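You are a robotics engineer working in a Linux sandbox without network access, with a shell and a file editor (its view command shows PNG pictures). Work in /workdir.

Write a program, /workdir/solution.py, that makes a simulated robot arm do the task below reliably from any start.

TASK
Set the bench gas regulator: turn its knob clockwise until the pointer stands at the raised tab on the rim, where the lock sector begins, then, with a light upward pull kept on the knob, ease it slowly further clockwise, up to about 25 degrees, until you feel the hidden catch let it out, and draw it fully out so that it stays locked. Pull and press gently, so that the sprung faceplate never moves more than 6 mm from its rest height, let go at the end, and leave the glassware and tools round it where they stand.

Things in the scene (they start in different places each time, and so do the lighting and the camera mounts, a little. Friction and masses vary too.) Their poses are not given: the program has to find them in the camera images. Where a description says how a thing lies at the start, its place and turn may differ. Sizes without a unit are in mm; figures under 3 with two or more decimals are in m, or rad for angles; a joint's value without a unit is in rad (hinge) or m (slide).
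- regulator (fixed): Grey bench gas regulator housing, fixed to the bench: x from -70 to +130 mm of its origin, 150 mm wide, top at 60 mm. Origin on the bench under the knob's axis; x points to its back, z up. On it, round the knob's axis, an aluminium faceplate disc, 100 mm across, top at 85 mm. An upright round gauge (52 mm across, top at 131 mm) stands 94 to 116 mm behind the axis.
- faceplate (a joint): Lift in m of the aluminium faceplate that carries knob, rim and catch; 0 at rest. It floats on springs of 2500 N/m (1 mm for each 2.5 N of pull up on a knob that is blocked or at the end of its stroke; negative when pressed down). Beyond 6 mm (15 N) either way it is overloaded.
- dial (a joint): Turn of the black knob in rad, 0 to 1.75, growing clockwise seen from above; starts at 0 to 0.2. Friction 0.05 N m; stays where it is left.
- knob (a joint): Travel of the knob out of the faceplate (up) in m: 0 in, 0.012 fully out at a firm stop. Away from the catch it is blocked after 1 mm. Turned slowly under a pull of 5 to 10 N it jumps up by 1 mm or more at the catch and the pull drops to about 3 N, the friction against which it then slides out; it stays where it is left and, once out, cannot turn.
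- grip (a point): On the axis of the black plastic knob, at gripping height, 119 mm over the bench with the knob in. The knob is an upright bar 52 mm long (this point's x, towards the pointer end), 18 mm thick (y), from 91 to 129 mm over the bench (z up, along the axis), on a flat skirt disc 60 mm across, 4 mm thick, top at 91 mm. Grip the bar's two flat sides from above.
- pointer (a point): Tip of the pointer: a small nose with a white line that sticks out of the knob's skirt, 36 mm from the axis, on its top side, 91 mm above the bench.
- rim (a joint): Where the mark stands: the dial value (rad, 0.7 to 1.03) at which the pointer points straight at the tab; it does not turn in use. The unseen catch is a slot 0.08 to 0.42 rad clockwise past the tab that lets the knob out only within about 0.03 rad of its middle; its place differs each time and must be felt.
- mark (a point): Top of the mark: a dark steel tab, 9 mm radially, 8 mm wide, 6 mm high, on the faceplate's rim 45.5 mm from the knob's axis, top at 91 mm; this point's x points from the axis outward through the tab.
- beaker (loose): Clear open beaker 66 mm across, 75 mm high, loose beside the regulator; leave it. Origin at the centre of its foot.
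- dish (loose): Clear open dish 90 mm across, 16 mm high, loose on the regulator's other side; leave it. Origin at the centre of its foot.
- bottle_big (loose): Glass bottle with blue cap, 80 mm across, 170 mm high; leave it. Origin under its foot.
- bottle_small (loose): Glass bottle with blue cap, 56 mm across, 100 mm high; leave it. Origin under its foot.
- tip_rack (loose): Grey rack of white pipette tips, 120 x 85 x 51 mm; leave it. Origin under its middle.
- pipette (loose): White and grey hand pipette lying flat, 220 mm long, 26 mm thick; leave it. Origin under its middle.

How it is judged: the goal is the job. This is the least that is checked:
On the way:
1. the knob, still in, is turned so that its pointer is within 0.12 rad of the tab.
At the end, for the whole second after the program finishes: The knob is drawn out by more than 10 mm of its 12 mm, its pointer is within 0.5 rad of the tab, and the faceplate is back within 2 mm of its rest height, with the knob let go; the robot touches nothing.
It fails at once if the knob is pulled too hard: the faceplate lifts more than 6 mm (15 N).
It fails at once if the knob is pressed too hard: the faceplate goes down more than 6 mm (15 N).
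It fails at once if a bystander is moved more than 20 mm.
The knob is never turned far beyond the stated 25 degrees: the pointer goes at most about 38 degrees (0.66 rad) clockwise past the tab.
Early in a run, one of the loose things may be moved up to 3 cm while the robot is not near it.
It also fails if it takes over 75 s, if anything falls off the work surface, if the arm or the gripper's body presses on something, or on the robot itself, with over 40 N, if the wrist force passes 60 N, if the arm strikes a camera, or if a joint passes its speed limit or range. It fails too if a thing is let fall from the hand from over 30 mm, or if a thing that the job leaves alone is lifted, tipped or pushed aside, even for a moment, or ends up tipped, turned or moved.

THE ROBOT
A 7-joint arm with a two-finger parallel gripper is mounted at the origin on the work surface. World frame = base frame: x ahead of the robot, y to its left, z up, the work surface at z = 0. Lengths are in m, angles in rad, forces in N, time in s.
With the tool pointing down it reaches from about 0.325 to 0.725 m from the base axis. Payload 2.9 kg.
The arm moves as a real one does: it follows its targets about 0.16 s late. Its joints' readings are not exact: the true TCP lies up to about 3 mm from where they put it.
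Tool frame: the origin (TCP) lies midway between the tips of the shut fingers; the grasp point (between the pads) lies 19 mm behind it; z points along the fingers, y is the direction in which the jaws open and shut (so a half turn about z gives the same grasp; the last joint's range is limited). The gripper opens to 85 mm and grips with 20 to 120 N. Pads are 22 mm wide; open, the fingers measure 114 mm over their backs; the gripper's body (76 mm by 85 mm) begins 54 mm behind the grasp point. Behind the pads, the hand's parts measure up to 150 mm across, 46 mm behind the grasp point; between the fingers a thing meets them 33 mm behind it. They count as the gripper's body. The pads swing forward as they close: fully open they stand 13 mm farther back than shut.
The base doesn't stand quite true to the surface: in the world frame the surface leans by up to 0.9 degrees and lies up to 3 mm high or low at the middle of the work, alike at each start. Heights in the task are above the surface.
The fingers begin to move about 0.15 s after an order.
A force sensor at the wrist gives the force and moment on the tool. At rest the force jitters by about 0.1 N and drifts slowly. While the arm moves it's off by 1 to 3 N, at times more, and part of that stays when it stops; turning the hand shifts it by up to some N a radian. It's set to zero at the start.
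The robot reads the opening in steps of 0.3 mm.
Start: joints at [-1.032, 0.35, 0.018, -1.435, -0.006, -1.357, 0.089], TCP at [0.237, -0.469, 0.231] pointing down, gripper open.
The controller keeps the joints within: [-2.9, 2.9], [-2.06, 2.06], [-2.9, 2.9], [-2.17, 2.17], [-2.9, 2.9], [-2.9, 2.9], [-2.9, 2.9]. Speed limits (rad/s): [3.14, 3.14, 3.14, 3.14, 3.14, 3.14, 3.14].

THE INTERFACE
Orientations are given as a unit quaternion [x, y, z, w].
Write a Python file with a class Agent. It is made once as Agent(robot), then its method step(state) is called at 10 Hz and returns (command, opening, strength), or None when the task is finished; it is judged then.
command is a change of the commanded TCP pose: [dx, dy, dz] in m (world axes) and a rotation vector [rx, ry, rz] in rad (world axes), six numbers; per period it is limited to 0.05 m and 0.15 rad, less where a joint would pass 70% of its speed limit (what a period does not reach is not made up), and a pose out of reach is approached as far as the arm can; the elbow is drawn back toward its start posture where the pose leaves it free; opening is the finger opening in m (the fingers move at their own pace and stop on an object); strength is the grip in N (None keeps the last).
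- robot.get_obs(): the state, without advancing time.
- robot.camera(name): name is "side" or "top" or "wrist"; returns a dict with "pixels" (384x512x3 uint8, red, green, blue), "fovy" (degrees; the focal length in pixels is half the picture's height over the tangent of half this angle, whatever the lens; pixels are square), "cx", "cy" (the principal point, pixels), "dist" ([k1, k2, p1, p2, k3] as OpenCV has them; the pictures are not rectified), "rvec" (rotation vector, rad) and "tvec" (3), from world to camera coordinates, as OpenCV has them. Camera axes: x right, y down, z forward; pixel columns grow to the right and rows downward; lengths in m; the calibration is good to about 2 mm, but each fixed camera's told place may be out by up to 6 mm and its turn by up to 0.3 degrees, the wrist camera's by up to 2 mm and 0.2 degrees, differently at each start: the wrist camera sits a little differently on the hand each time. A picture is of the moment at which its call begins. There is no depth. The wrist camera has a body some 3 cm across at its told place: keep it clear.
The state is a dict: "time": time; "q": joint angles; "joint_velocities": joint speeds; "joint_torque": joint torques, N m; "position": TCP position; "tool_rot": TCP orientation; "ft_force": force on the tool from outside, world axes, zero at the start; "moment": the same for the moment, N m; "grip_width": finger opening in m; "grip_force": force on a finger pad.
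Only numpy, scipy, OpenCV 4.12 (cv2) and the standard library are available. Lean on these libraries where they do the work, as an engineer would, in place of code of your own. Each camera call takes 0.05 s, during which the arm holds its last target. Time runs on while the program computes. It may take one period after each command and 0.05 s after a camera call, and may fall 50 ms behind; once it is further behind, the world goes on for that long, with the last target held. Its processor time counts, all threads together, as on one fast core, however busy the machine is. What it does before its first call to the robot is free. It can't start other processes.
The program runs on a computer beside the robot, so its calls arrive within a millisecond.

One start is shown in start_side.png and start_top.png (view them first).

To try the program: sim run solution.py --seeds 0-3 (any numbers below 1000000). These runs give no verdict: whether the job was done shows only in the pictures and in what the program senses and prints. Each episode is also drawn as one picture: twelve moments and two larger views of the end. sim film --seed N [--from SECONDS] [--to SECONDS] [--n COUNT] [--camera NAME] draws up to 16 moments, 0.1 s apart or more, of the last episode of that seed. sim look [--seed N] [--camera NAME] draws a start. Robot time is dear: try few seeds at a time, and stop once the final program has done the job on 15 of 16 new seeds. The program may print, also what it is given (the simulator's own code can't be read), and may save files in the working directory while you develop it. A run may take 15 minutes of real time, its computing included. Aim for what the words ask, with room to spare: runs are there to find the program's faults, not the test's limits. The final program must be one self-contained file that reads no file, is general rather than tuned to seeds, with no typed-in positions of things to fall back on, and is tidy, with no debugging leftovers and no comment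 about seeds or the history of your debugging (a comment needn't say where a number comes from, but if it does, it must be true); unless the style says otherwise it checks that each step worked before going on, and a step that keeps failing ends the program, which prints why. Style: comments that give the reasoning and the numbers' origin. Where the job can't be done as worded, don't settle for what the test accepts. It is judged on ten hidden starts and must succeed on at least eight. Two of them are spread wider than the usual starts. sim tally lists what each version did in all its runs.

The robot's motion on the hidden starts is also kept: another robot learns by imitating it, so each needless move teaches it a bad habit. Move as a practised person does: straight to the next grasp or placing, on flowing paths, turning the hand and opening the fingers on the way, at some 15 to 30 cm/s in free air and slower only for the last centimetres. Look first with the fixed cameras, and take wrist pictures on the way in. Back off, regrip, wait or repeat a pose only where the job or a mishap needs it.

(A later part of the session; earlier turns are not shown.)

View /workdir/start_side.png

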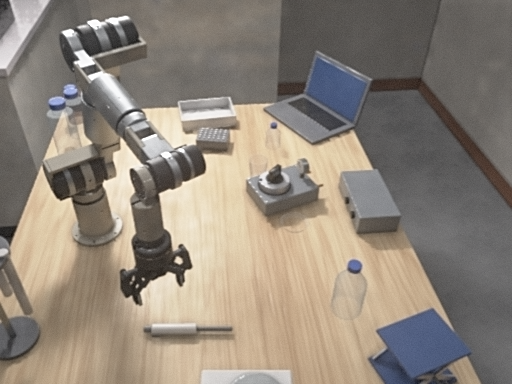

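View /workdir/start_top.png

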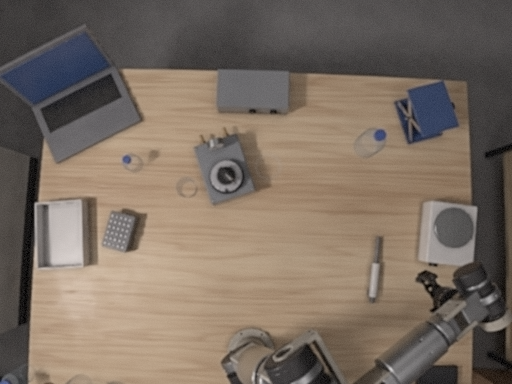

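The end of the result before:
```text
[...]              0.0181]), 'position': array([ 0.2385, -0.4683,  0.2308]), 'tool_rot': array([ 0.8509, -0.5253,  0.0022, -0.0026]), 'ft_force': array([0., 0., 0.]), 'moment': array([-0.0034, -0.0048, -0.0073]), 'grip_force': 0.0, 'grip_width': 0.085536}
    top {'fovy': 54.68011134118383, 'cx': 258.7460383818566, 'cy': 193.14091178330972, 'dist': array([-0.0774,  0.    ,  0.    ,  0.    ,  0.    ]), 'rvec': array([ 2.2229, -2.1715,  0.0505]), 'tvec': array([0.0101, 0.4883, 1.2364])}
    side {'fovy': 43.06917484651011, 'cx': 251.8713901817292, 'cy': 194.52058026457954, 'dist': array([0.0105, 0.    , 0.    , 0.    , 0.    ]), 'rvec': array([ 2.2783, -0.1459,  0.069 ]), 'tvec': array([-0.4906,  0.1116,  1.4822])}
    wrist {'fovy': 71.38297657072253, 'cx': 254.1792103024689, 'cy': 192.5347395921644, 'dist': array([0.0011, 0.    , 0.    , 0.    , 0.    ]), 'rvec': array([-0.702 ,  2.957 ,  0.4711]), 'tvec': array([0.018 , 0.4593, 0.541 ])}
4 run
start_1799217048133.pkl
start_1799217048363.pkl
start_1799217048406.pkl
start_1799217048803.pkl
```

```bash
cd /workdir; cat > a.py <<'E'
import numpy as np,pickle,glob,cv2
from scipy.spatial.transform import Rotation as Ro
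np.set_printoptions(precision=4,suppress=True)
T=[]
for f in sorted(glob.glob('data/start_*')):
    d=pickle.load(open(f,'rb')); st=d['st']
    for n in ('top','side','wrist'):
        c=d[n];R=cv2.Rodrigues(c['rvec'])[0];C=-R.T@c['tvec'];print(n,C)
    Rt=Ro.from_quat(st['tool_rot']).as_matrix()
    print(Rt,Rt.T@(C-st['position']),Rt.T@R.T)
    row=[]
    for n in('top','side'):
        c=d[n];f=192/np.tan(np.radians(c['fovy']/2));K=np.array([[f,0,c['cx']],[0,f,c['cy']],[0,0,1]])
        xs,ys=np.meshgrid(np.linspace(.2,-.2,500),np.linspace(.75,.35,500))
        P=np.stack([ys,xs,xs*0+.085],-1).reshape(-1,3)
        u=cv2.projectPoints(P,c['rvec'],c['tvec'],K,c['dist'])[0].reshape(500,500,2).astype('f4')
        row.append(cv2.remap(c['pixels'][...,::-1].copy(),u,None,cv2.INTER_CUBIC))
    T.append(np.vstack(row))
cv2.imwrite('m.png',np.hstack(T))
E
python3 a.py
```

View /workdir/m.png

```text
top [0.4165 0.0366 1.2569]
side [ 0.3668 -1.1093  1.0882]
wrist [ 0.285  -0.5329  0.3725]
[[ 0.4482 -0.8939  0.0065]
 [-0.8939 -0.4482  0.0021]
 [ 0.001  -0.0068 -1.    ]] [ 0.0786 -0.0136 -0.1415] [[ 0.0004 -0.9506 -0.3103]
 [ 1.      0.0002  0.0005]
 [-0.0004 -0.3103  0.9506]]
top [0.4295 0.0198 1.2578]
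side [ 0.3503 -1.104   1.0528]
wrist [ 0.285  -0.5329  0.3725]
[[ 0.4482 -0.8939  0.0065]
 [-0.8939 -0.4482  0.0022]
 [ 0.001  -0.0068 -1.    ]] [ 0.0787 -0.0136 -0.1415] [[ 0.0004 -0.9506 -0.3103]
 [ 1.      0.0003  0.0006]
 [-0.0005 -0.3103  0.9506]]
top [0.405  0.0196 1.2518]
side [ 0.3704 -1.1134  1.0665]
wrist [ 0.285  -0.5329  0.3725]
[[ 0.4482 -0.8939  0.0065]
 [-0.8939 -0.4482  0.0021]
 [ 0.001  -0.0068 -1.    ]] [ 0.0787 -0.0136 -0.1415] [[ 0.0004 -0.9506 -0.3103]
 [ 1.      0.0002  0.0005]
 [-0.0004 -0.3103  0.9506]]
top [0.4224 0.0088 1.2307]
side [ 0.3707 -1.1279  1.0522]
wrist [ 0.285  -0.5329  0.3725]
[[ 0.4482 -0.8939  0.0065]
 [-0.894  -0.4482  0.0022]
 [ 0.001  -0.0068 -1.    ]] [ 0.0787 -0.0136 -0.1415] [[ 0.0004 -0.9506 -0.3103]
 [ 1.      0.0003  0.0006]
 [-0.0004 -0.3103  0.9506]]
```

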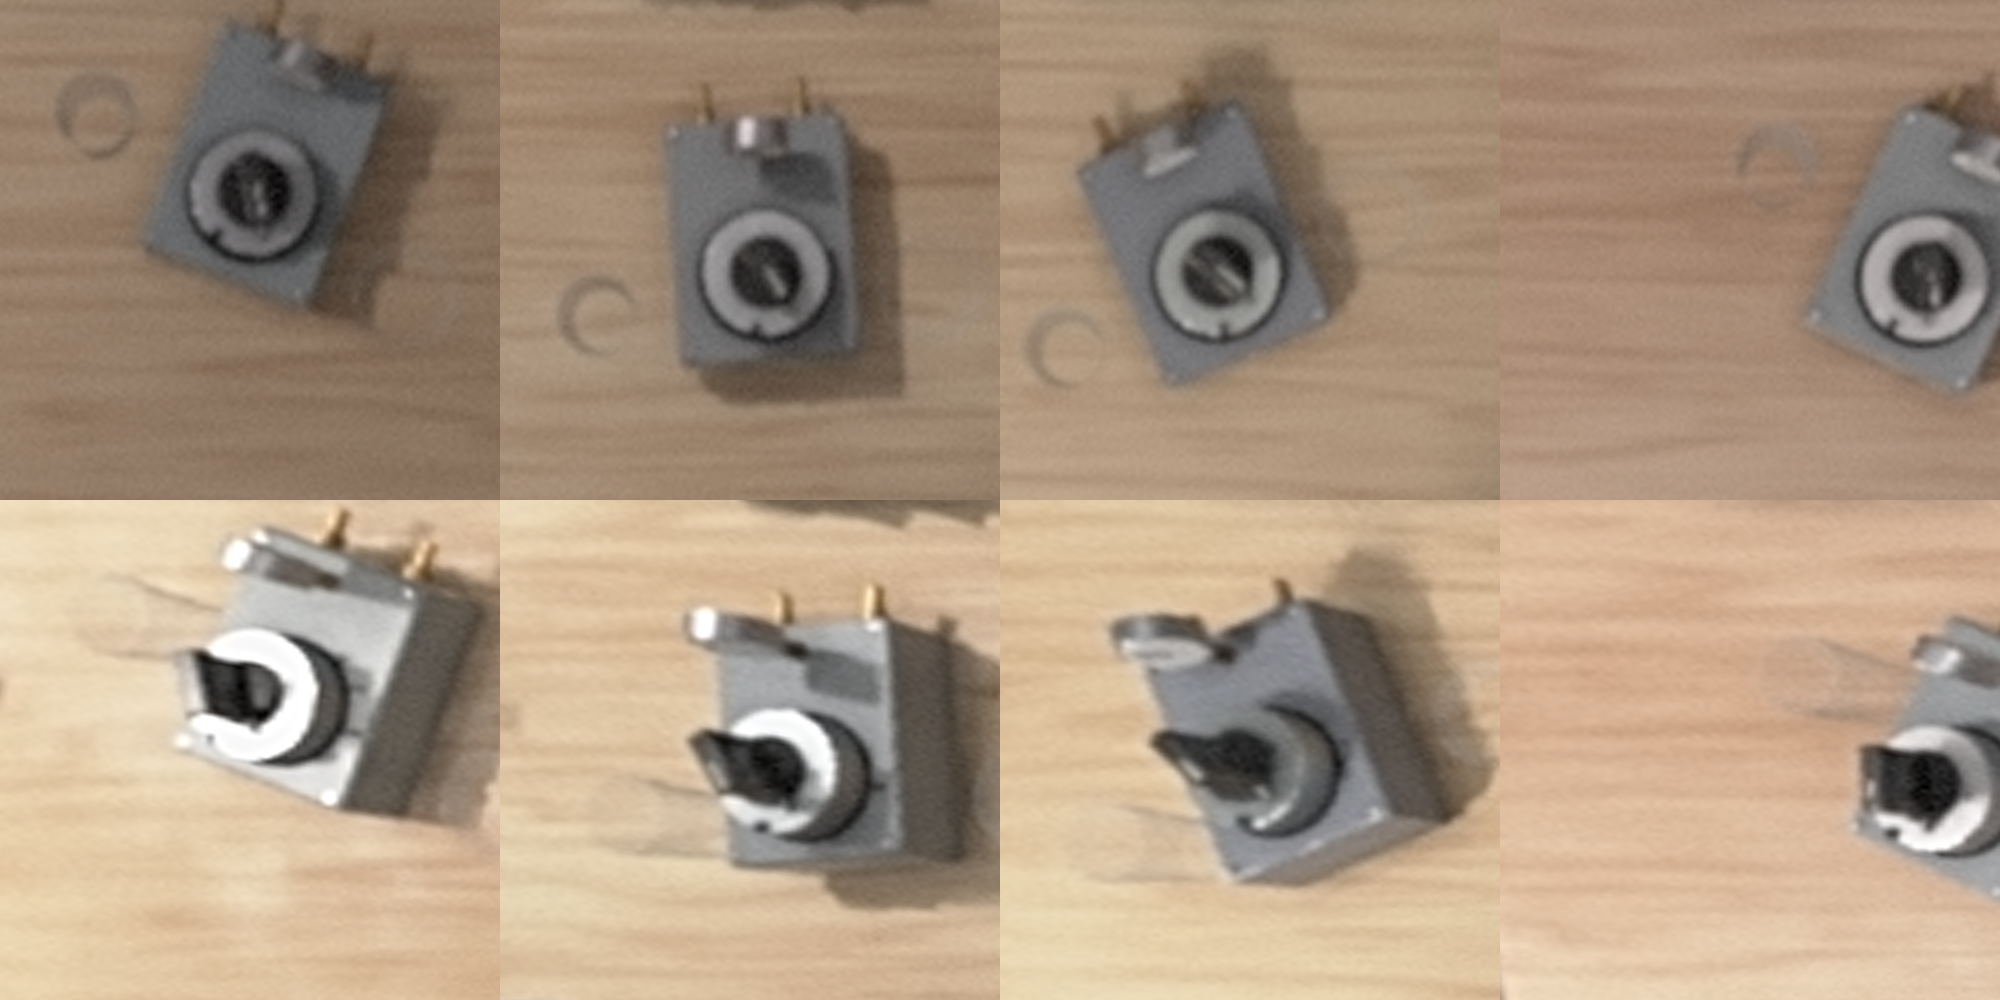

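```bash
cd /workdir; cat > vis0.py <<'E'
import numpy as np, cv2
from scipy import ndimage
class View:
    def __init__(s,c):
        s.rgb=c['pixels']; s.grey=cv2.cvtColor(s.rgb,cv2.COLOR_RGB2GRAY).astype('f4')
        s.f=192/np.tan(np.radians(c['fovy']/2)); s.c=np.array([c['cx'],c['cy']]); s.dist=np.asarray(c['dist'],float)
        s.R=cv2.Rodrigues(np.asarray(c['rvec'],float))[0]; s.t=np.asarray(c['tvec'],float); s.eye=-s.R.T@s.t
    def project(s,P):
        p=P@s.R.T+s.t; x=p[...,:2]/p[...,2:]; r2=(x*x).sum(-1,keepdims=True)
        return x*(1+s.dist[0]*r2)*s.f+s.c
    def sample(s,P,img=None):
        return cv2.remap(s.grey if img is None else img,s.project(P).astype('f4'),None,cv2.INTER_LINEAR,borderMode=cv2.BORDER_REPLICATE)
def find(v):
    st=.002
    X,Y=np.meshgrid(np.arange(.2,.85,st),np.arange(-.5,.5,st),indexing='ij')
    im=np.log(v.sample(np.stack([X,Y,X*0+.085],-1))+10)
    g=np.arange(-28,29)*st; r=np.hypot(*np.meshgrid(g,g))
    T=np.where(r<.031,0,np.where(r<.05,1,.25)).astype('f4'); T=cv2.GaussianBlur(T,(0,0),1)
    sc=cv2.matchTemplate(im,T,cv2.TM_CCOEFF_NORMED)
    i,j=np.unravel_index(sc.argmax(),sc.shape); best=sc[i,j]
    sc[max(i-30,0):i+30,max(j-30,0):j+30]=0
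    c=np.array([X[i+28,j+28],Y[i+28,j+28]])
    a=np.radians(np.arange(360)); rr=np.linspace(.041,.047,4)[:,None]
    p=v.sample(np.stack([c[0]+rr*np.cos(a),c[1]+rr*np.sin(a),rr*0+a*0+.089],-1)).mean(0)
    p=np.log(p); d=ndimage.gaussian_filter1d(p,3,mode='wrap')-ndimage.grey_closing(ndimage.gaussian_filter1d(p,3,mode='wrap'),30,mode='wrap')
    return c,a[d.argmin()],best,sc.max(),d.min()
E
cat vis0.py > probe1.py; cat >> probe1.py <<'E'
import pickle,time
from scipy.spatial.transform import Rotation as Ro
def down(yaw): return Ro.from_euler('z',yaw)*Ro.from_euler('x',np.pi)
class Agent:
    def __init__(s,r): s.r=r; s.g=None; s.log=[]; s.pics=[]
    def step(s,st):
        s.st=st
        if s.g is None: s.g=s.run()
        o=next(s.g,None)
        s.log.append((st,s.p.copy(),s.R.as_quat()))
        if o is None: pickle.dump((s.top,s.side,s.pics,s.log,s.c,s.tab),open(f'/workdir/data/p1_{s.c[0]:.3f}_{s.c[1]:.3f}.pkl','wb'))
        return o
    def run(s):
        s.p=np.array(s.st['position']); s.R=Ro.from_quat(s.st['tool_rot'])
        s.top=s.r.camera('top'); s.side=s.r.camera('side'); c,tab,*q=find(View(s.top)); print(c,tab,q); s.c=c; s.tab=tab
        yaw=tab+.77-np.pi; R0=s.R; dr=(down(yaw)*R0.inv()).as_rotvec()
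        p0=s.p.copy(); N=36
        for k in range(1,N+6):
            u=min(k/N,1); sm=lambda u:np.clip(u,0,1)**2*(3-2*np.clip(u,0,1))
            p=np.r_[p0[:2]+(c-p0[:2])*sm(u/.85),p0[2]+(.15-p0[2])*sm((u-.6)/.4)]
            R=Ro.from_rotvec(dr*sm(u/.8))*R0
            cmd=np.r_[p-s.p,(R*s.R.inv()).as_rotvec()]; s.p=p; s.R=R
            if k in(20,23,26,29,32,35,41): s.pics.append((s.r.camera('wrist'),s.st))
            yield cmd,.045,30
E
python3 -c "
from vis0 import *
import pickle,glob
for f in sorted(glob.glob('data/start_*')): print(find(View(pickle.load(open(f,'rb'))['top'])))"
sim run probe1.py --seeds 0-3
cat > a.py <<'E'
import numpy as np,pickle,glob,cv2
T=[]
for f in sorted(glob.glob('data/p1_*')):
    top,side,pics,log,c,tab=pickle.load(open(f,'rb'))
    T.append(np.hstack([pics[i][0]['pixels'][...,::-1] for i in (1,2,3,5)]))
cv2.imwrite('m.png',np.vstack(T))
np.set_printoptions(precision=4,suppress=True,linewidth=200)
for st,p,q in log: print(round(st['time'],2),p,st['position'],st['ft_force'].round(2),st['moment'].round(3),round(st['grip_width'],4))
E
python3 a.py
```

View /workdir/m.png

```text
(array([ 0.596, -0.004]), np.float64(2.426007660272118), np.float32(0.6410008), np.float32(0.40681186), np.float32(-0.47426748))
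(array([ 0.532, -0.014]), np.float64(2.949606435870417), np.float32(0.7643487), np.float32(0.42815074), np.float32(-0.33892775))
(array([0.532, 0.026]), np.float64(3.263765701229396), np.float32(0.7458678), np.float32(0.35832965), np.float32(-0.34767962))
(array([ 0.528, -0.142]), np.float64(2.5132741228718345), np.float32(0.8112176), np.float32(0.36582237), np.float32(-0.3329835))
seed 0: ran (5.85 s)
  peaks (forces smoothed over 0.04 s; joint_speed as a share of its limit): {'wrist_N': 0.69, 'joint_speed': 0.1}
  printed:
    [ 0.528 -0.142] 2.5132741228718345 [np.float32(0.8112176), np.float32(0.36582237), np.float32(-0.3329835)]
seed 1: ran (5.85 s)
  peaks (forces smoothed over 0.04 s; joint_speed as a share of its limit): {'wrist_N': 1.11, 'joint_speed': 0.14}
  printed:
    [0.532 0.026] 3.263765701229396 [np.float32(0.7458678), np.float32(0.35832965), np.float32(-0.34767962)]
seed 2: ran (5.85 s)
  peaks (forces smoothed over 0.04 s; joint_speed as a share of its limit): {'wrist_N': 0.67, 'joint_speed': 0.14}
  printed:
    [ 0.596 -0.004] 2.426007660272118 [np.float32(0.6410008), np.float32(0.40681186), np.float32(-0.47426748)]
seed 3: ran (5.85 s)
  peaks (forces smoothed over 0.04 s; joint_speed as a share of its limit): {'wrist_N': 1.17, 'joint_speed': 0.13}
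  printed:
    [ 0.532 -0.014] 2.949606435870417 [np.float32(0.7643487), np.float32(0.42815074), np.float32(-0.33892775)]
seed 0 drawn, picture: /workdir/pics/film_8_0.png
seed 1 drawn, picture: /workdir/pics/film_8_1.png
seed 2 drawn, picture: /workdir/pics/film_8_2.png
seed 3 drawn, picture: /workdir/pics/film_8_3.png
4 run
0.0 [ 0.2396 -0.4669  0.2308] [ 0.2385 -0.4683  0.2308] [0. 0. 0.] [ 0.001  0.007 -0.004] 0.0855
0.2 [ 0.2429 -0.4627  0.2308] [ 0.2383 -0.4685  0.2309] [-0.44 -0.31 -0.27] [-0.008  0.021  0.004] 0.0855
0.3 [ 0.2482 -0.4558  0.2308] [ 0.239  -0.4681  0.2317] [-0.48 -0.24 -0.49] [-0.006  0.021  0.003] 0.0799
0.4 [ 0.2553 -0.4466  0.2308] [ 0.2408 -0.4662  0.2335] [-0.43 -0.45  0.06] [-0.017  0.025 -0.005] 0.0662
0.5 [ 0.264  -0.4352  0.2308] [ 0.2438 -0.4603  0.233 ] [-0.57 -0.8  -0.05] [-0.022  0.047  0.004] 0.0517
0.6 [ 0.2744 -0.4218  0.2308] [ 0.2504 -0.4516  0.2323] [-0.53 -0.18 -0.19] [ 0.001  0.008 -0.001] 0.0451
0.7 [ 0.2861 -0.4066  0.2308] [ 0.2586 -0.4409  0.232 ] [ 0.45 -0.02  0.2 ] [-0.004  0.019 -0.01 ] 0.0451
0.8 [ 0.299  -0.3897  0.2308] [ 0.2684 -0.4284  0.2318] [-0.47 -0.39  0.83] [-0.024  0.021  0.015] 0.0451
0.9 [ 0.3131 -0.3715  0.2308] [ 0.2795 -0.414   0.2317] [ 0.17 -0.99  0.2 ] [-0.018  0.015  0.002] 0.0451
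1.0 [ 0.3281 -0.352   0.2308] [ 0.2918 -0.3981  0.2316] [-0.18  0.03  0.64] [-0.009  0.017 -0.012] 0.0451
1.1 [ 0.3439 -0.3315  0.2308] [ 0.3053 -0.3807  0.2316] [-0.09 -0.54  0.27] [-0.009  0.006 -0.006] 0.0451
1.2 [ 0.3603 -0.3101  0.2308] [ 0.3198 -0.3619  0.2317] [-0.9  -0.4  -0.12] [-0.003  0.008  0.003] 0.0451
1.3 [ 0.3773 -0.2881  0.2308] [ 0.3352 -0.3421  0.2317] [-0.02 -1.38 -0.32] [-0.007  0.014  0.009] 0.0451
1.4 [ 0.3945 -0.2657  0.2308] [ 0.3512 -0.3214  0.2318] [ 0.55 -1.16 -1.13] [-0.012  0.009 -0.001] 0.0451
1.5 [ 0.412  -0.243   0.2308] [ 0.3678 -0.2998  0.2318] [ 0.41 -0.79 -0.72] [ 0.008  0.006 -0.002] 0.0451
1.6 [ 0.4295 -0.2203  0.2308] [ 0.3848 -0.2777  0.2318] [ 0.08  0.62 -0.33] [ 0.005  0.006 -0.009] 0.0451
1.7 [ 0.4469 -0.1976  0.2308] [ 0.4019 -0.2552  0.2319] [ 0.14 -0.64 -0.66] [-0.012 -0.006  0.011] 0.0451
1.8 [ 0.4641 -0.1754  0.2308] [ 0.4178 -0.2319  0.232 ] [-0.42  0.02 -0.37] [ 0.014 -0.008 -0.003] 0.0451
1.9 [ 0.4808 -0.1536  0.2308] [ 0.434  -0.209   0.2323] [-0.62 -0.41  1.31] [0.012 0.019 0.003] 0.0451
2.0 [ 0.497  -0.1326  0.2308] [ 0.4511 -0.1867  0.2324] [-1.14  0.76 -0.26] [ 0.016  0.008 -0.017] 0.0451
2.15 [ 0.5125 -0.1124  0.2308] [ 0.4741 -0.1551  0.2325] [-0.42 -0.13 -0.22] [0.012 0.015 0.007] 0.0451
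2.25 [ 0.5272 -0.0934  0.2306] [ 0.4872 -0.1381  0.2326] [-0.9  -0.25  0.15] [0.017 0.004 0.007] 0.0451
2.35 [ 0.5408 -0.0757  0.2286] [ 0.4999 -0.1233  0.2327] [-0.16  0.39  0.1 ] [ 0.01   0.024 -0.005] 0.0451
2.5 [ 0.5533 -0.0595  0.2248] [ 0.5189 -0.1012  0.2324] [-0.3  -0.34  0.07] [-0.009  0.011 -0.012] 0.0451
2.6 [ 0.5645 -0.045   0.2194] [ 0.5315 -0.0857  0.2307] [ 0.07 -0.22  0.49] [ 0.     0.018 -0.004] 0.0451
2.7 [ 0.5742 -0.0323  0.2128] [ 0.5443 -0.0694  0.2272] [-0.29 -0.29  0.07] [0.003 0.006 0.009] 0.0451
2.85 [ 0.5823 -0.0218  0.2052] [ 0.5597 -0.0476  0.2209] [-0.56  0.4   0.01] [ 0.01   0.006 -0.003] 0.0451
2.95 [ 0.5887 -0.0135  0.1971] [ 0.5674 -0.0358  0.2158] [-0.14 -0.2   0.25] [0.023 0.001 0.001] 0.0451
3.05 [ 0.5932 -0.0077  0.1887] [ 0.5753 -0.0256  0.2091] [ 0.   -0.82  0.25] [0.002 0.006 0.004] 0.0451
3.2 [ 0.5956 -0.0045  0.1804] [ 0.5846 -0.0128  0.1994] [-0.38  0.25  0.4 ] [ 0.051  0.006 -0.012] 0.0451
3.3 [ 0.596  -0.004   0.1724] [ 0.5889 -0.0094  0.1928] [ 0.2  -0.57  0.35] [ 0.009  0.011 -0.01 ] 0.0451
3.4 [ 0.596  -0.004   0.1652] [ 0.5923 -0.0071  0.1853] [ 0.1   0.03 -0.14] [ 0.008 -0.002  0.01 ] 0.0451
3.55 [ 0.596  -0.004   0.1591] [ 0.5964 -0.0058  0.1777] [ 0.31 -0.    0.57] [ 0.013  0.004 -0.011] 0.0451
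3.65 [ 0.596  -0.004   0.1542] [ 0.5961 -0.0063  0.1709] [ 0.09 -0.96  0.13] [-0.025 -0.002 -0.004] 0.0451
3.75 [ 0.596  -0.004   0.1511] [ 0.5954 -0.0064  0.1641] [-0.45  0.15  0.3 ] [-0.004  0.001  0.003] 0.0451
3.9 [ 0.596 -0.004  0.15 ] [ 0.5947 -0.0075  0.1569] [-0.16  0.15  0.29] [ 0.002  0.007 -0.008] 0.0451
4.0 [ 0.596 -0.004  0.15 ] [ 0.5945 -0.0081  0.1538] [ 0.16 -0.12 -0.07] [-0.02   0.01   0.009] 0.0451
4.1 [ 0.596 -0.004  0.15 ] [ 0.5944 -0.0061  0.1519] [ 0.17 -0.2  -0.04] [ 0.007  0.012 -0.01 ] 0.0451
4.2 [ 0.596 -0.004  0.15 ] [ 0.5941 -0.0052  0.1509] [-0.22 -0.09  0.32] [-0.009 -0.005 -0.002] 0.0451
4.3 [ 0.596 -0.004  0.15 ] [ 0.5935 -0.0046  0.1501] [ 0.19 -0.12  0.17] [-0.003  0.005  0.   ] 0.0451
4.4 [ 0.596 -0.004  0.15 ] [ 0.5928 -0.0043  0.1494] [ 0.19 -0.03  0.15] [0.01  0.013 0.016] 0.0451
4.55 [ 0.596 -0.004  0.15 ] [ 0.592  -0.0042  0.1487] [0.01 0.11 0.16] [0.02  0.024 0.002] 0.0451
```

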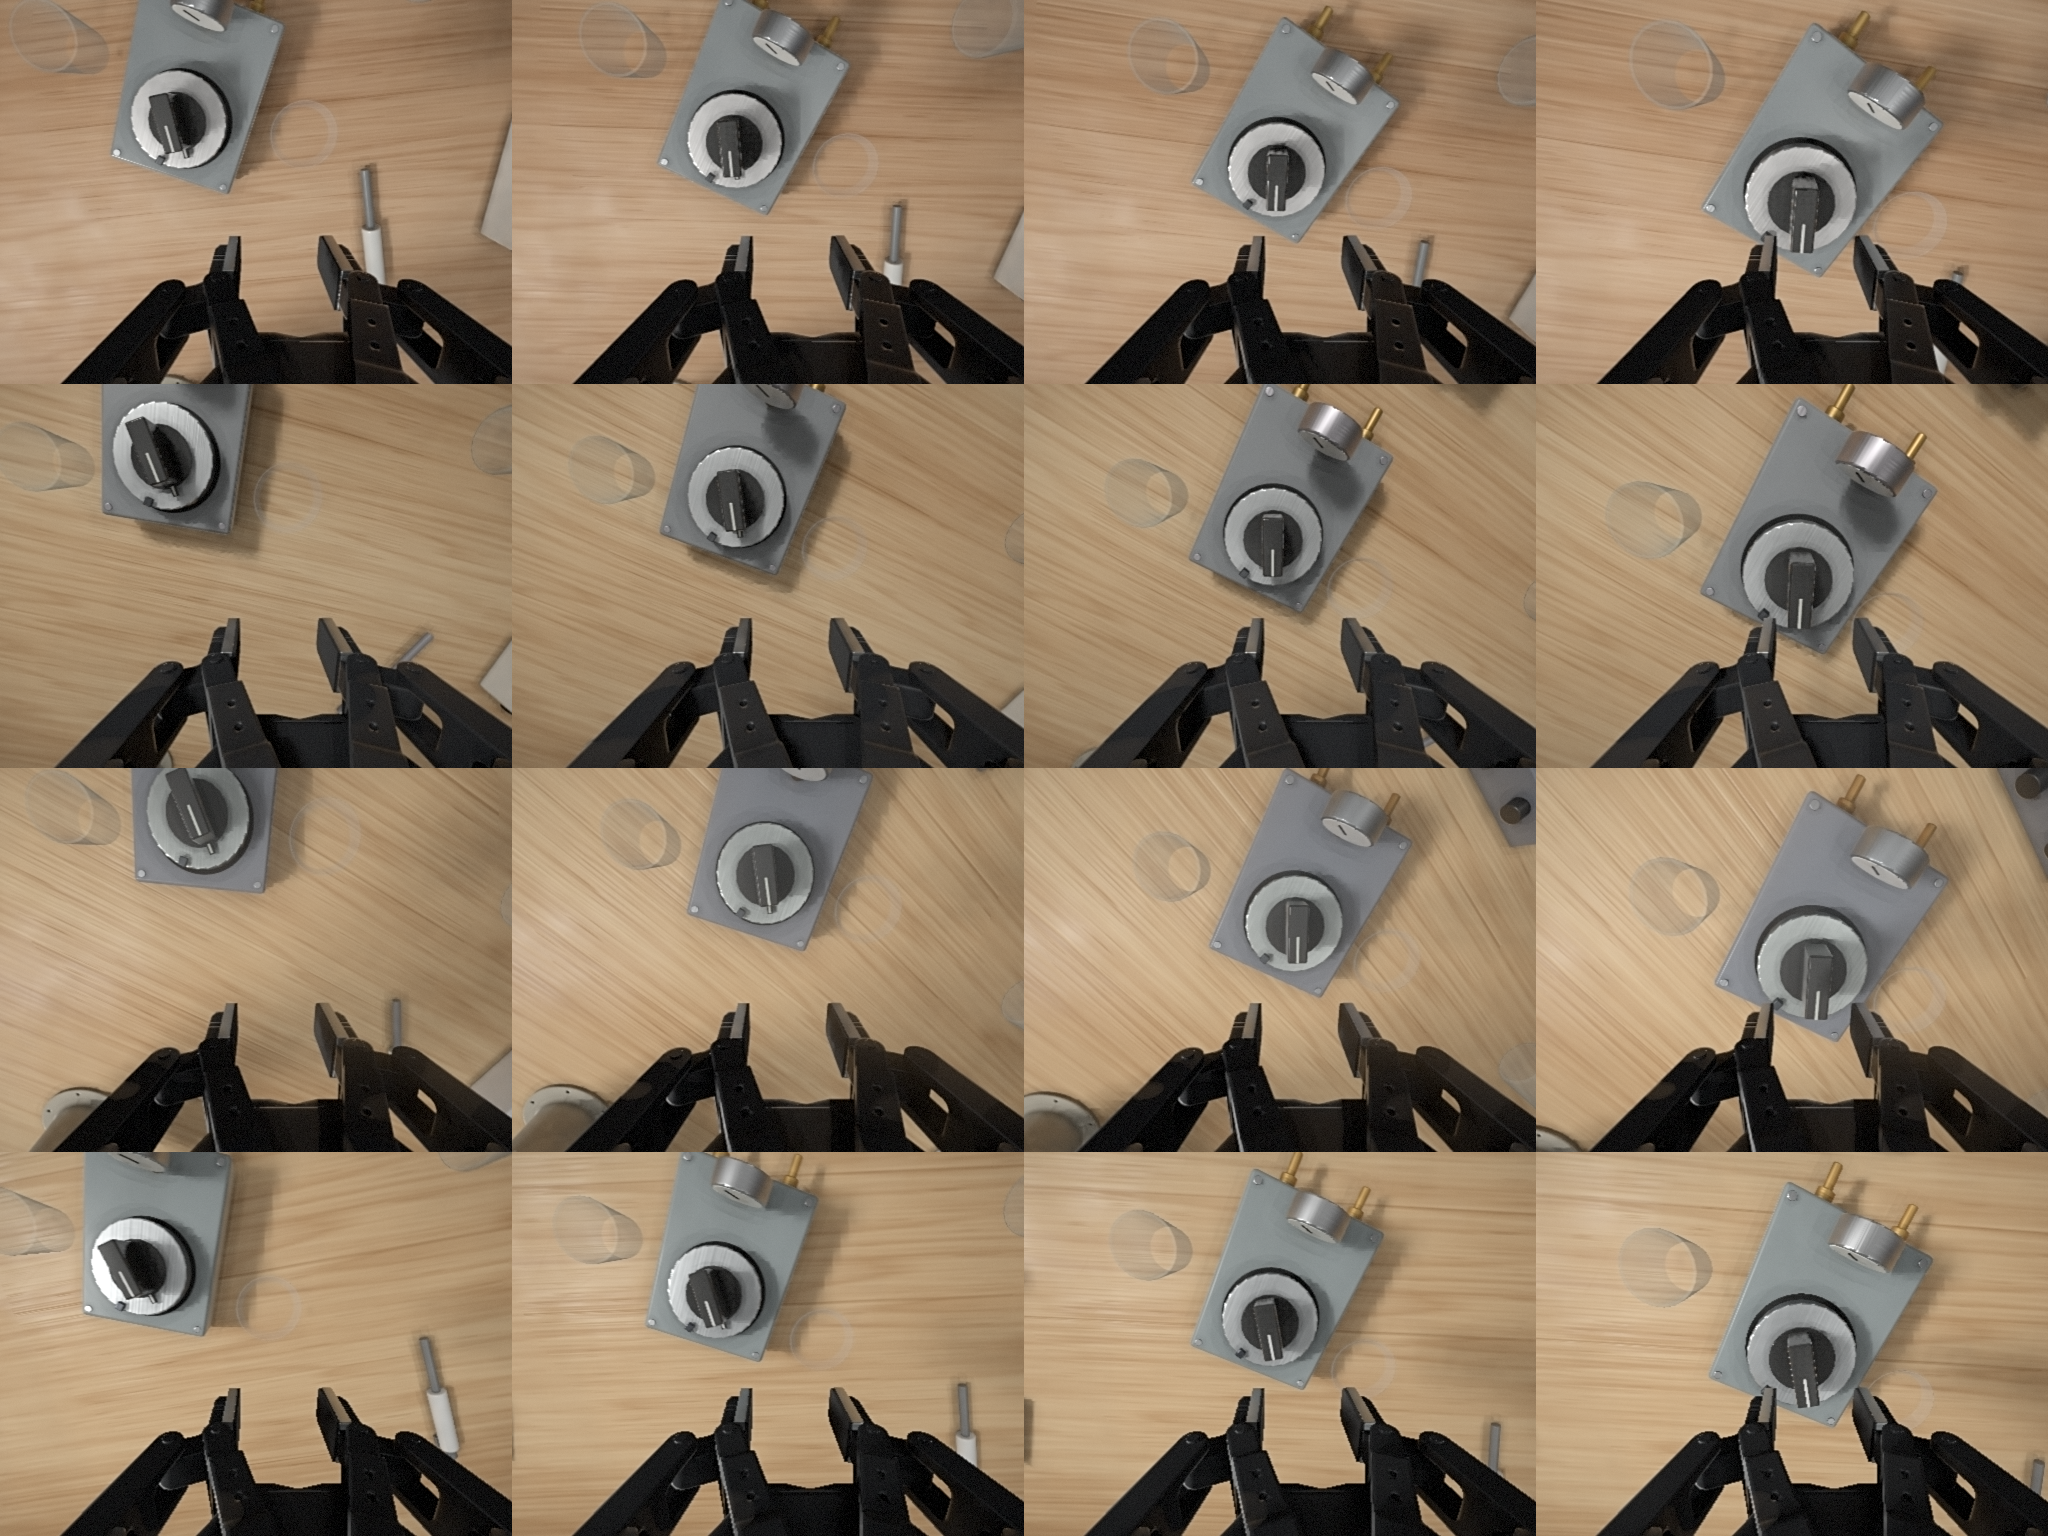

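```bash
cd /workdir; cat > a.py <<'E'
import numpy as np,pickle,glob,cv2
from vis0 import *
from scipy.spatial.transform import Rotation as Ro
T=[]
np.set_printoptions(precision=4,suppress=True,linewidth=200)
for f in sorted(glob.glob('data/p1_*')):
    top,side,pics,log,c,tab=pickle.load(open(f,'rb'))
    row=[]
    for i in (2,3,4,6):
        v=View(pics[i][0]); g=np.linspace(.07,-.07,450); Y,X=np.meshgrid(g,g)
        row.append(v.sample(np.stack([X+c[0],Y+c[1],X*0+.085],-1),v.rgb[...,::-1].copy()))
    T.append(np.hstack(row))
    for st,p,q in log[-14:]: print(round(st['time'],2),((st['position']-p)*1000).round(1),(Ro.from_quat(st['tool_rot'])*Ro.from_quat(q).inv()).as_rotvec(),st['q'],st['joint_torque'].round(1))
    print()
cv2.imwrite('m.png',np.vstack(T))
E
python3 a.py
```

View /workdir/m.png

```text
3.05 [-14.  -13.1  20.3] [-0.0065  0.0008 -0.0205] [-0.4214  0.3471  0.282  -1.4989 -0.1049 -1.3096 -0.2493] [  2.4 -14.6  -0.2  16.6  -2.1   1.   -0.1]
3.2 [-7.6 -6.6 19.8] [-0.006  -0.0017 -0.0001] [-0.3991  0.3641  0.2793 -1.4987 -0.1083 -1.2907 -0.249 ] [  2.1 -14.7  -2.4  12.6  -2.1   0.9   0.1]
3.3 [-3.1 -3.9 22.3] [-0.0069 -0.0056  0.0036] [-0.3858  0.3742  0.2727 -1.499  -0.1094 -1.2762 -0.2451] [  2.1 -15.2  -2.5   6.6  -2.1   0.9   0.1]
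3.4 [-1.1 -1.9 21.5] [-0.0073 -0.0053  0.0042] [-0.3743  0.3842  0.2638 -1.506  -0.1097 -1.259  -0.2416] [  2.2 -15.9  -2.4   7.2  -1.9   0.9   0.1]
3.55 [-1.  -1.1 17. ] [-0.0082 -0.0021  0.004 ] [-0.3623  0.3952  0.251  -1.5192 -0.1097 -1.237  -0.2398] [  2.4 -15.6  -2.4   7.   -1.2   1.    0.1]
3.65 [-1.3 -1.6 15.5] [-0.0095 -0.0012  0.003 ] [-0.3563  0.4014  0.2423 -1.5276 -0.1098 -1.2226 -0.2399] [  2.3 -16.   -2.4   7.1  -0.3   1.   -0. ]
3.75 [-1.8 -2.9 12.4] [-0.0108 -0.0004  0.0013] [-0.351   0.4075  0.233  -1.5356 -0.1095 -1.2085 -0.2407] [  2.4 -16.3  -2.4   7.1   0.6   0.9  -0.1]
3.9 [-2.4 -3.5  6.6] [-0.0091  0.0004 -0.0014] [-0.3445  0.4146  0.221  -1.5437 -0.1049 -1.1932 -0.2433] [  2.9 -16.4  -2.2   7.    0.6   1.   -0.1]
4.0 [-2.  -1.9  3.6] [-0.0079  0.      0.0008] [-0.3373  0.4179  0.2143 -1.5467 -0.1018 -1.1862 -0.2452] [  2.4 -16.6  -2.5   7.1   0.6   0.9  -0.1]
4.1 [-1.9 -1.2  1.8] [-0.0076  0.0001  0.0018] [-0.3306  0.4205  0.2068 -1.5479 -0.0988 -1.1819 -0.2474] [  2.5 -16.7  -2.5   7.1   0.6   0.9  -0.1]
4.2 [-2.  -0.6  0.9] [-0.0073  0.0003  0.0027] [-0.3244  0.422   0.1995 -1.5479 -0.0958 -1.18   -0.2497] [  2.4 -16.5  -2.6   8.    0.6   0.9  -0.1]
4.3 [-2.4 -0.3  0.2] [-0.007   0.0013  0.0032] [-0.3187  0.4231  0.1924 -1.5479 -0.0928 -1.1794 -0.2522] [  2.5 -16.5  -2.6   9.9   0.6   1.   -0.1]
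4.4 [-3.   0.  -0.4] [-0.0066  0.0027  0.0034] [-0.3135  0.4241  0.1857 -1.5479 -0.0898 -1.1792 -0.2546] [  2.5 -16.5  -2.6  12.4   0.6   0.9  -0.1]
4.55 [-3.6  0.4 -1.1] [-0.0061  0.0043  0.004 ] [-0.3075  0.4253  0.1779 -1.5479 -0.0864 -1.1791 -0.2574] [  2.6 -16.5  -2.6  16.8   0.6   0.9  -0.1]

3.05 [-14.8 -21.9  20.3] [-0.0063 -0.0017 -0.0356] [-0.2638  0.2944  0.3574 -1.5747 -0.1125 -1.2907 -0.4318] [  2.4 -12.9   0.6  16.9  -2.1   1.   -0.1]
3.2 [ -9.2 -11.9  19.1] [-0.0053 -0.0023 -0.0068] [-0.234   0.3164  0.3546 -1.5711 -0.1191 -1.2728 -0.4319] [  2.1 -13.1  -2.2  16.7  -2.1   0.9   0.1]
3.3 [-5.6 -6.3 20.5] [-0.0054 -0.0035  0.0009] [-0.2147  0.3292  0.3467 -1.571  -0.1217 -1.259  -0.4271] [  2.1 -14.1  -2.2  14.3  -2.1   0.9   0.1]
3.4 [-1.5 -2.  21.5] [-0.0051 -0.0075  0.0039] [-0.1973  0.3412  0.3357 -1.571  -0.123  -1.2426 -0.4224] [  2.1 -14.7  -2.2   6.4  -2.1   1.    0.1]
3.55 [ 0.4  0.4 17.8] [-0.0057 -0.0089  0.0053] [-0.1794  0.3536  0.3196 -1.5801 -0.1233 -1.2187 -0.4199] [  2.1 -14.4  -2.3   7.   -1.8   1.    0.1]
3.65 [-0.2 -0.1 15.9] [-0.0072 -0.0069  0.0043] [-0.1709  0.3603  0.3083 -1.5887 -0.1233 -1.2048 -0.42  ] [  2.3 -14.7  -2.1   7.1  -1.1   1.   -0. ]
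3.75 [-0.7 -1.3 12.6] [-0.0089 -0.0055  0.0031] [-0.1629  0.367   0.2962 -1.5967 -0.1232 -1.1908 -0.421 ] [  2.3 -15.1  -2.2   7.1   0.    1.   -0.1]
3.9 [-1.2 -3.1  6.8] [-0.0089 -0.0041 -0.    ] [-0.1548  0.3744  0.2811 -1.6046 -0.1203 -1.1754 -0.424 ] [  2.4 -15.1  -2.2   7.    0.6   1.   -0.1]
4.0 [-1.5 -3.2  3.7] [-0.0082 -0.0035 -0.0009] [-0.1479  0.3781  0.2714 -1.6074 -0.117  -1.1686 -0.4263] [  2.7 -15.4  -2.1   7.1   0.6   1.   -0.1]
4.1 [-1.6 -1.9  1.9] [-0.0073 -0.0033  0.0008] [-0.1387  0.3808  0.2619 -1.6082 -0.1132 -1.1642 -0.429 ] [  2.4 -15.4  -2.3   7.1   0.6   1.   -0.1]
4.2 [-2.  -1.1  0.8] [-0.007  -0.0024  0.002 ] [-0.13    0.3826  0.2521 -1.6082 -0.1095 -1.1623 -0.432 ] [  2.4 -15.3  -2.3   8.7   0.6   0.9  -0.1]
4.3 [-2.7 -0.7 -0. ] [-0.007  -0.0009  0.0029] [-0.1221  0.3839  0.2427 -1.6082 -0.1059 -1.1616 -0.4351] [  2.4 -15.3  -2.4  11.4   0.6   0.9  -0.1]
4.4 [-3.6 -0.5 -0.8] [-0.007   0.0009  0.0034] [-0.1147  0.385   0.2336 -1.6082 -0.1024 -1.1614 -0.438 ] [  2.4 -15.3  -2.4  14.9   0.6   1.   -0.1]
4.55 [-3.9 -0.3 -1. ] [-0.0069  0.002   0.0036] [-0.1061  0.3865  0.2226 -1.6062 -0.0981 -1.162  -0.4417] [  2.4 -15.3  -2.4  16.5   0.6   1.   -0.1]

3.05 [-15.1 -22.4  20.6] [-0.0058 -0.0035 -0.0389] [-0.2177  0.2856  0.3934 -1.5879 -0.1193 -1.2883 -0.6589] [  2.4 -12.6   1.1  16.8  -2.1   0.9  -0.1]
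3.2 [ -9.3 -11.2  19.2] [-0.0043 -0.0041 -0.0056] [-0.1854  0.3105  0.3908 -1.5813 -0.1274 -1.2709 -0.6606] [  2.1 -12.9  -2.1  16.6  -2.1   0.9  -0. ]
3.3 [-6.1 -4.9 20.4] [-0.0043 -0.0046  0.0045] [-0.1644  0.3245  0.3823 -1.5805 -0.1308 -1.2575 -0.6569] [  2.1 -13.8  -2.1  15.9  -2.1   1.    0.1]
3.4 [-2.5 -1.1 20.8] [-0.0038 -0.0073  0.0062] [-0.1475  0.3374  0.3704 -1.5805 -0.1325 -1.2413 -0.6523] [  2.1 -14.5  -2.1   9.6  -2.1   1.    0.1]
3.55 [ 0.4  0.2 18. ] [-0.004  -0.0105  0.0045] [-0.1308  0.3503  0.3526 -1.5862 -0.133  -1.2184 -0.6497] [  2.3 -14.3  -2.1   6.9  -1.8   1.    0.1]
3.65 [-0.1 -0.4 16.1] [-0.0056 -0.0087  0.0035] [-0.1215  0.3571  0.3403 -1.5946 -0.133  -1.2042 -0.6497] [  2.4 -14.6  -2.1   7.   -1.2   1.    0. ]
3.75 [-0.5 -1.4 12.8] [-0.0075 -0.0074  0.0027] [-0.1122  0.3639  0.3271 -1.6026 -0.133  -1.19   -0.651 ] [  2.4 -14.9  -2.1   7.1   0.    1.   -0.1]
3.9 [-1.  -2.9  6.9] [-0.0076 -0.0061  0.0002] [-0.1022  0.3714  0.3105 -1.6104 -0.1298 -1.1744 -0.6542] [  2.3 -15.   -2.1   7.    0.6   1.   -0.1]
4.0 [-1.2 -4.   3.8] [-0.0067 -0.0056 -0.0026] [-0.0968  0.375   0.3001 -1.6131 -0.1263 -1.1674 -0.6567] [  2.4 -15.2  -2.2   7.    0.6   1.   -0.1]
4.1 [-1.6 -3.6  1.8] [-0.0064 -0.0046 -0.0022] [-0.0877  0.3779  0.289  -1.6138 -0.1225 -1.1635 -0.6596] [  2.4 -15.3  -2.2   7.2   0.6   1.   -0.1]
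4.2 [-2.  -2.1  0.7] [-0.0059 -0.0039  0.0003] [-0.0771  0.3796  0.2786 -1.6137 -0.1184 -1.1614 -0.6629] [  2.4 -15.2  -2.3   9.1   0.6   1.   -0.1]
4.3 [-2.9 -1.3 -0.1] [-0.006  -0.0022  0.0019] [-0.0676  0.381   0.2681 -1.6137 -0.1145 -1.1606 -0.6663] [  2.3 -15.1  -2.3  12.1   0.6   0.9  -0.1]
4.4 [-3.8 -0.8 -0.9] [-0.0062 -0.0003  0.0031] [-0.0589  0.3822  0.2581 -1.6138 -0.1107 -1.1602 -0.6695] [  2.3 -15.1  -2.3  16.    0.6   1.   -0.1]
4.55 [-3.9 -0.5 -0.8] [-0.0062  0.0002  0.0036] [-0.049   0.3837  0.2459 -1.6105 -0.1061 -1.1612 -0.6736] [  2.4 -15.2  -2.3  16.4   0.6   1.2  -0.1]

3.05 [-17.9 -18.   20.4] [-0.0069  0.0036 -0.0167] [-0.1996  0.4388  0.3478 -1.3714 -0.1551 -1.3617  0.1129] [  2.4 -17.3   0.3  17.   -2.1   0.9   0.1]
3.2 [-11.   -8.3  19. ] [-0.0051  0.002   0.0018] [-0.1735  0.4646  0.3455 -1.3584 -0.1612 -1.3482  0.1179] [  1.3 -17.3  -2.7  16.9  -2.2   0.9   0.1]
3.3 [-7.1 -5.4 20.3] [-0.006   0.0012  0.0033] [-0.1606  0.4786  0.3377 -1.3545 -0.1635 -1.337   0.1223] [  2.3 -18.3  -2.   16.9  -2.1   0.9   0.1]
3.4 [-3.7 -3.1 20.1] [-0.0063  0.0002  0.0025] [-0.1491  0.4913  0.3277 -1.3543 -0.1637 -1.3226  0.1259] [  2.3 -19.5  -2.1  13.2  -1.9   0.9   0.1]
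3.55 [ 0.4 -1.8 18.6] [-0.0081 -0.0057  0.0022] [-0.1362  0.5028  0.3134 -1.3566 -0.1638 -1.3019  0.1272] [  2.3 -18.2  -2.1   6.7  -0.6   0.9   0.1]
3.65 [ 0.1 -2.3 16.6] [-0.0106 -0.0041  0.0016] [-0.1294  0.5087  0.3035 -1.3653 -0.1637 -1.2882  0.1272] [  2.3 -19.1  -2.1   7.3   0.7   1.   -0.1]
3.75 [-0.6 -2.4 13. ] [-0.0093 -0.002   0.0007] [-0.1236  0.5143  0.2928 -1.3741 -0.159  -1.2744  0.1247] [  2.4 -19.4  -2.2   7.3   0.5   0.9  -0.1]
3.9 [-1.3 -3.5  6.9] [-0.0081 -0.0004 -0.0019] [-0.1178  0.5205  0.2798 -1.3829 -0.1533 -1.2593  0.1214] [  2.4 -19.3  -2.2   7.2   0.6   0.9  -0.1]
4.0 [-1.5 -4.1  3.8] [-0.0082  0.0001 -0.0029] [-0.1131  0.5235  0.2712 -1.386  -0.15   -1.2526  0.1191] [  3.4 -19.7  -1.8   7.3   0.6   1.   -0.1]
4.1 [-1.6 -2.1  1.9] [-0.0071  0.0004  0.    ] [-0.1051  0.5258  0.2635 -1.3872 -0.1457 -1.2482  0.1163] [  2.2 -19.6  -2.4   7.3   0.6   0.9  -0.1]
4.2 [-1.9 -1.2  0.9] [-0.0072  0.0009  0.0016] [-0.0982  0.5271  0.2553 -1.3872 -0.1418 -1.2463  0.1134] [  2.4 -19.5  -2.3   8.5   0.6   0.9  -0.1]
4.3 [-2.5 -0.6  0.1] [-0.0072  0.0022  0.0027] [-0.092   0.5282  0.2475 -1.3872 -0.138  -1.2456  0.1105] [  2.4 -19.4  -2.4  10.7   0.6   0.9  -0.1]
4.4 [-3.2 -0.3 -0.6] [-0.0073  0.0038  0.0033] [-0.0864  0.5291  0.24   -1.3872 -0.1342 -1.2453  0.1078] [  2.4 -19.5  -2.4  13.7   0.6   0.9  -0.1]
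4.55 [-4.  -0.2 -1.3] [-0.0075  0.0058  0.0038] [-0.0801  0.5303  0.231  -1.3868 -0.1296 -1.2454  0.1043] [  2.4 -19.8  -2.4  17.2   0.6   0.9  -0.1]
```

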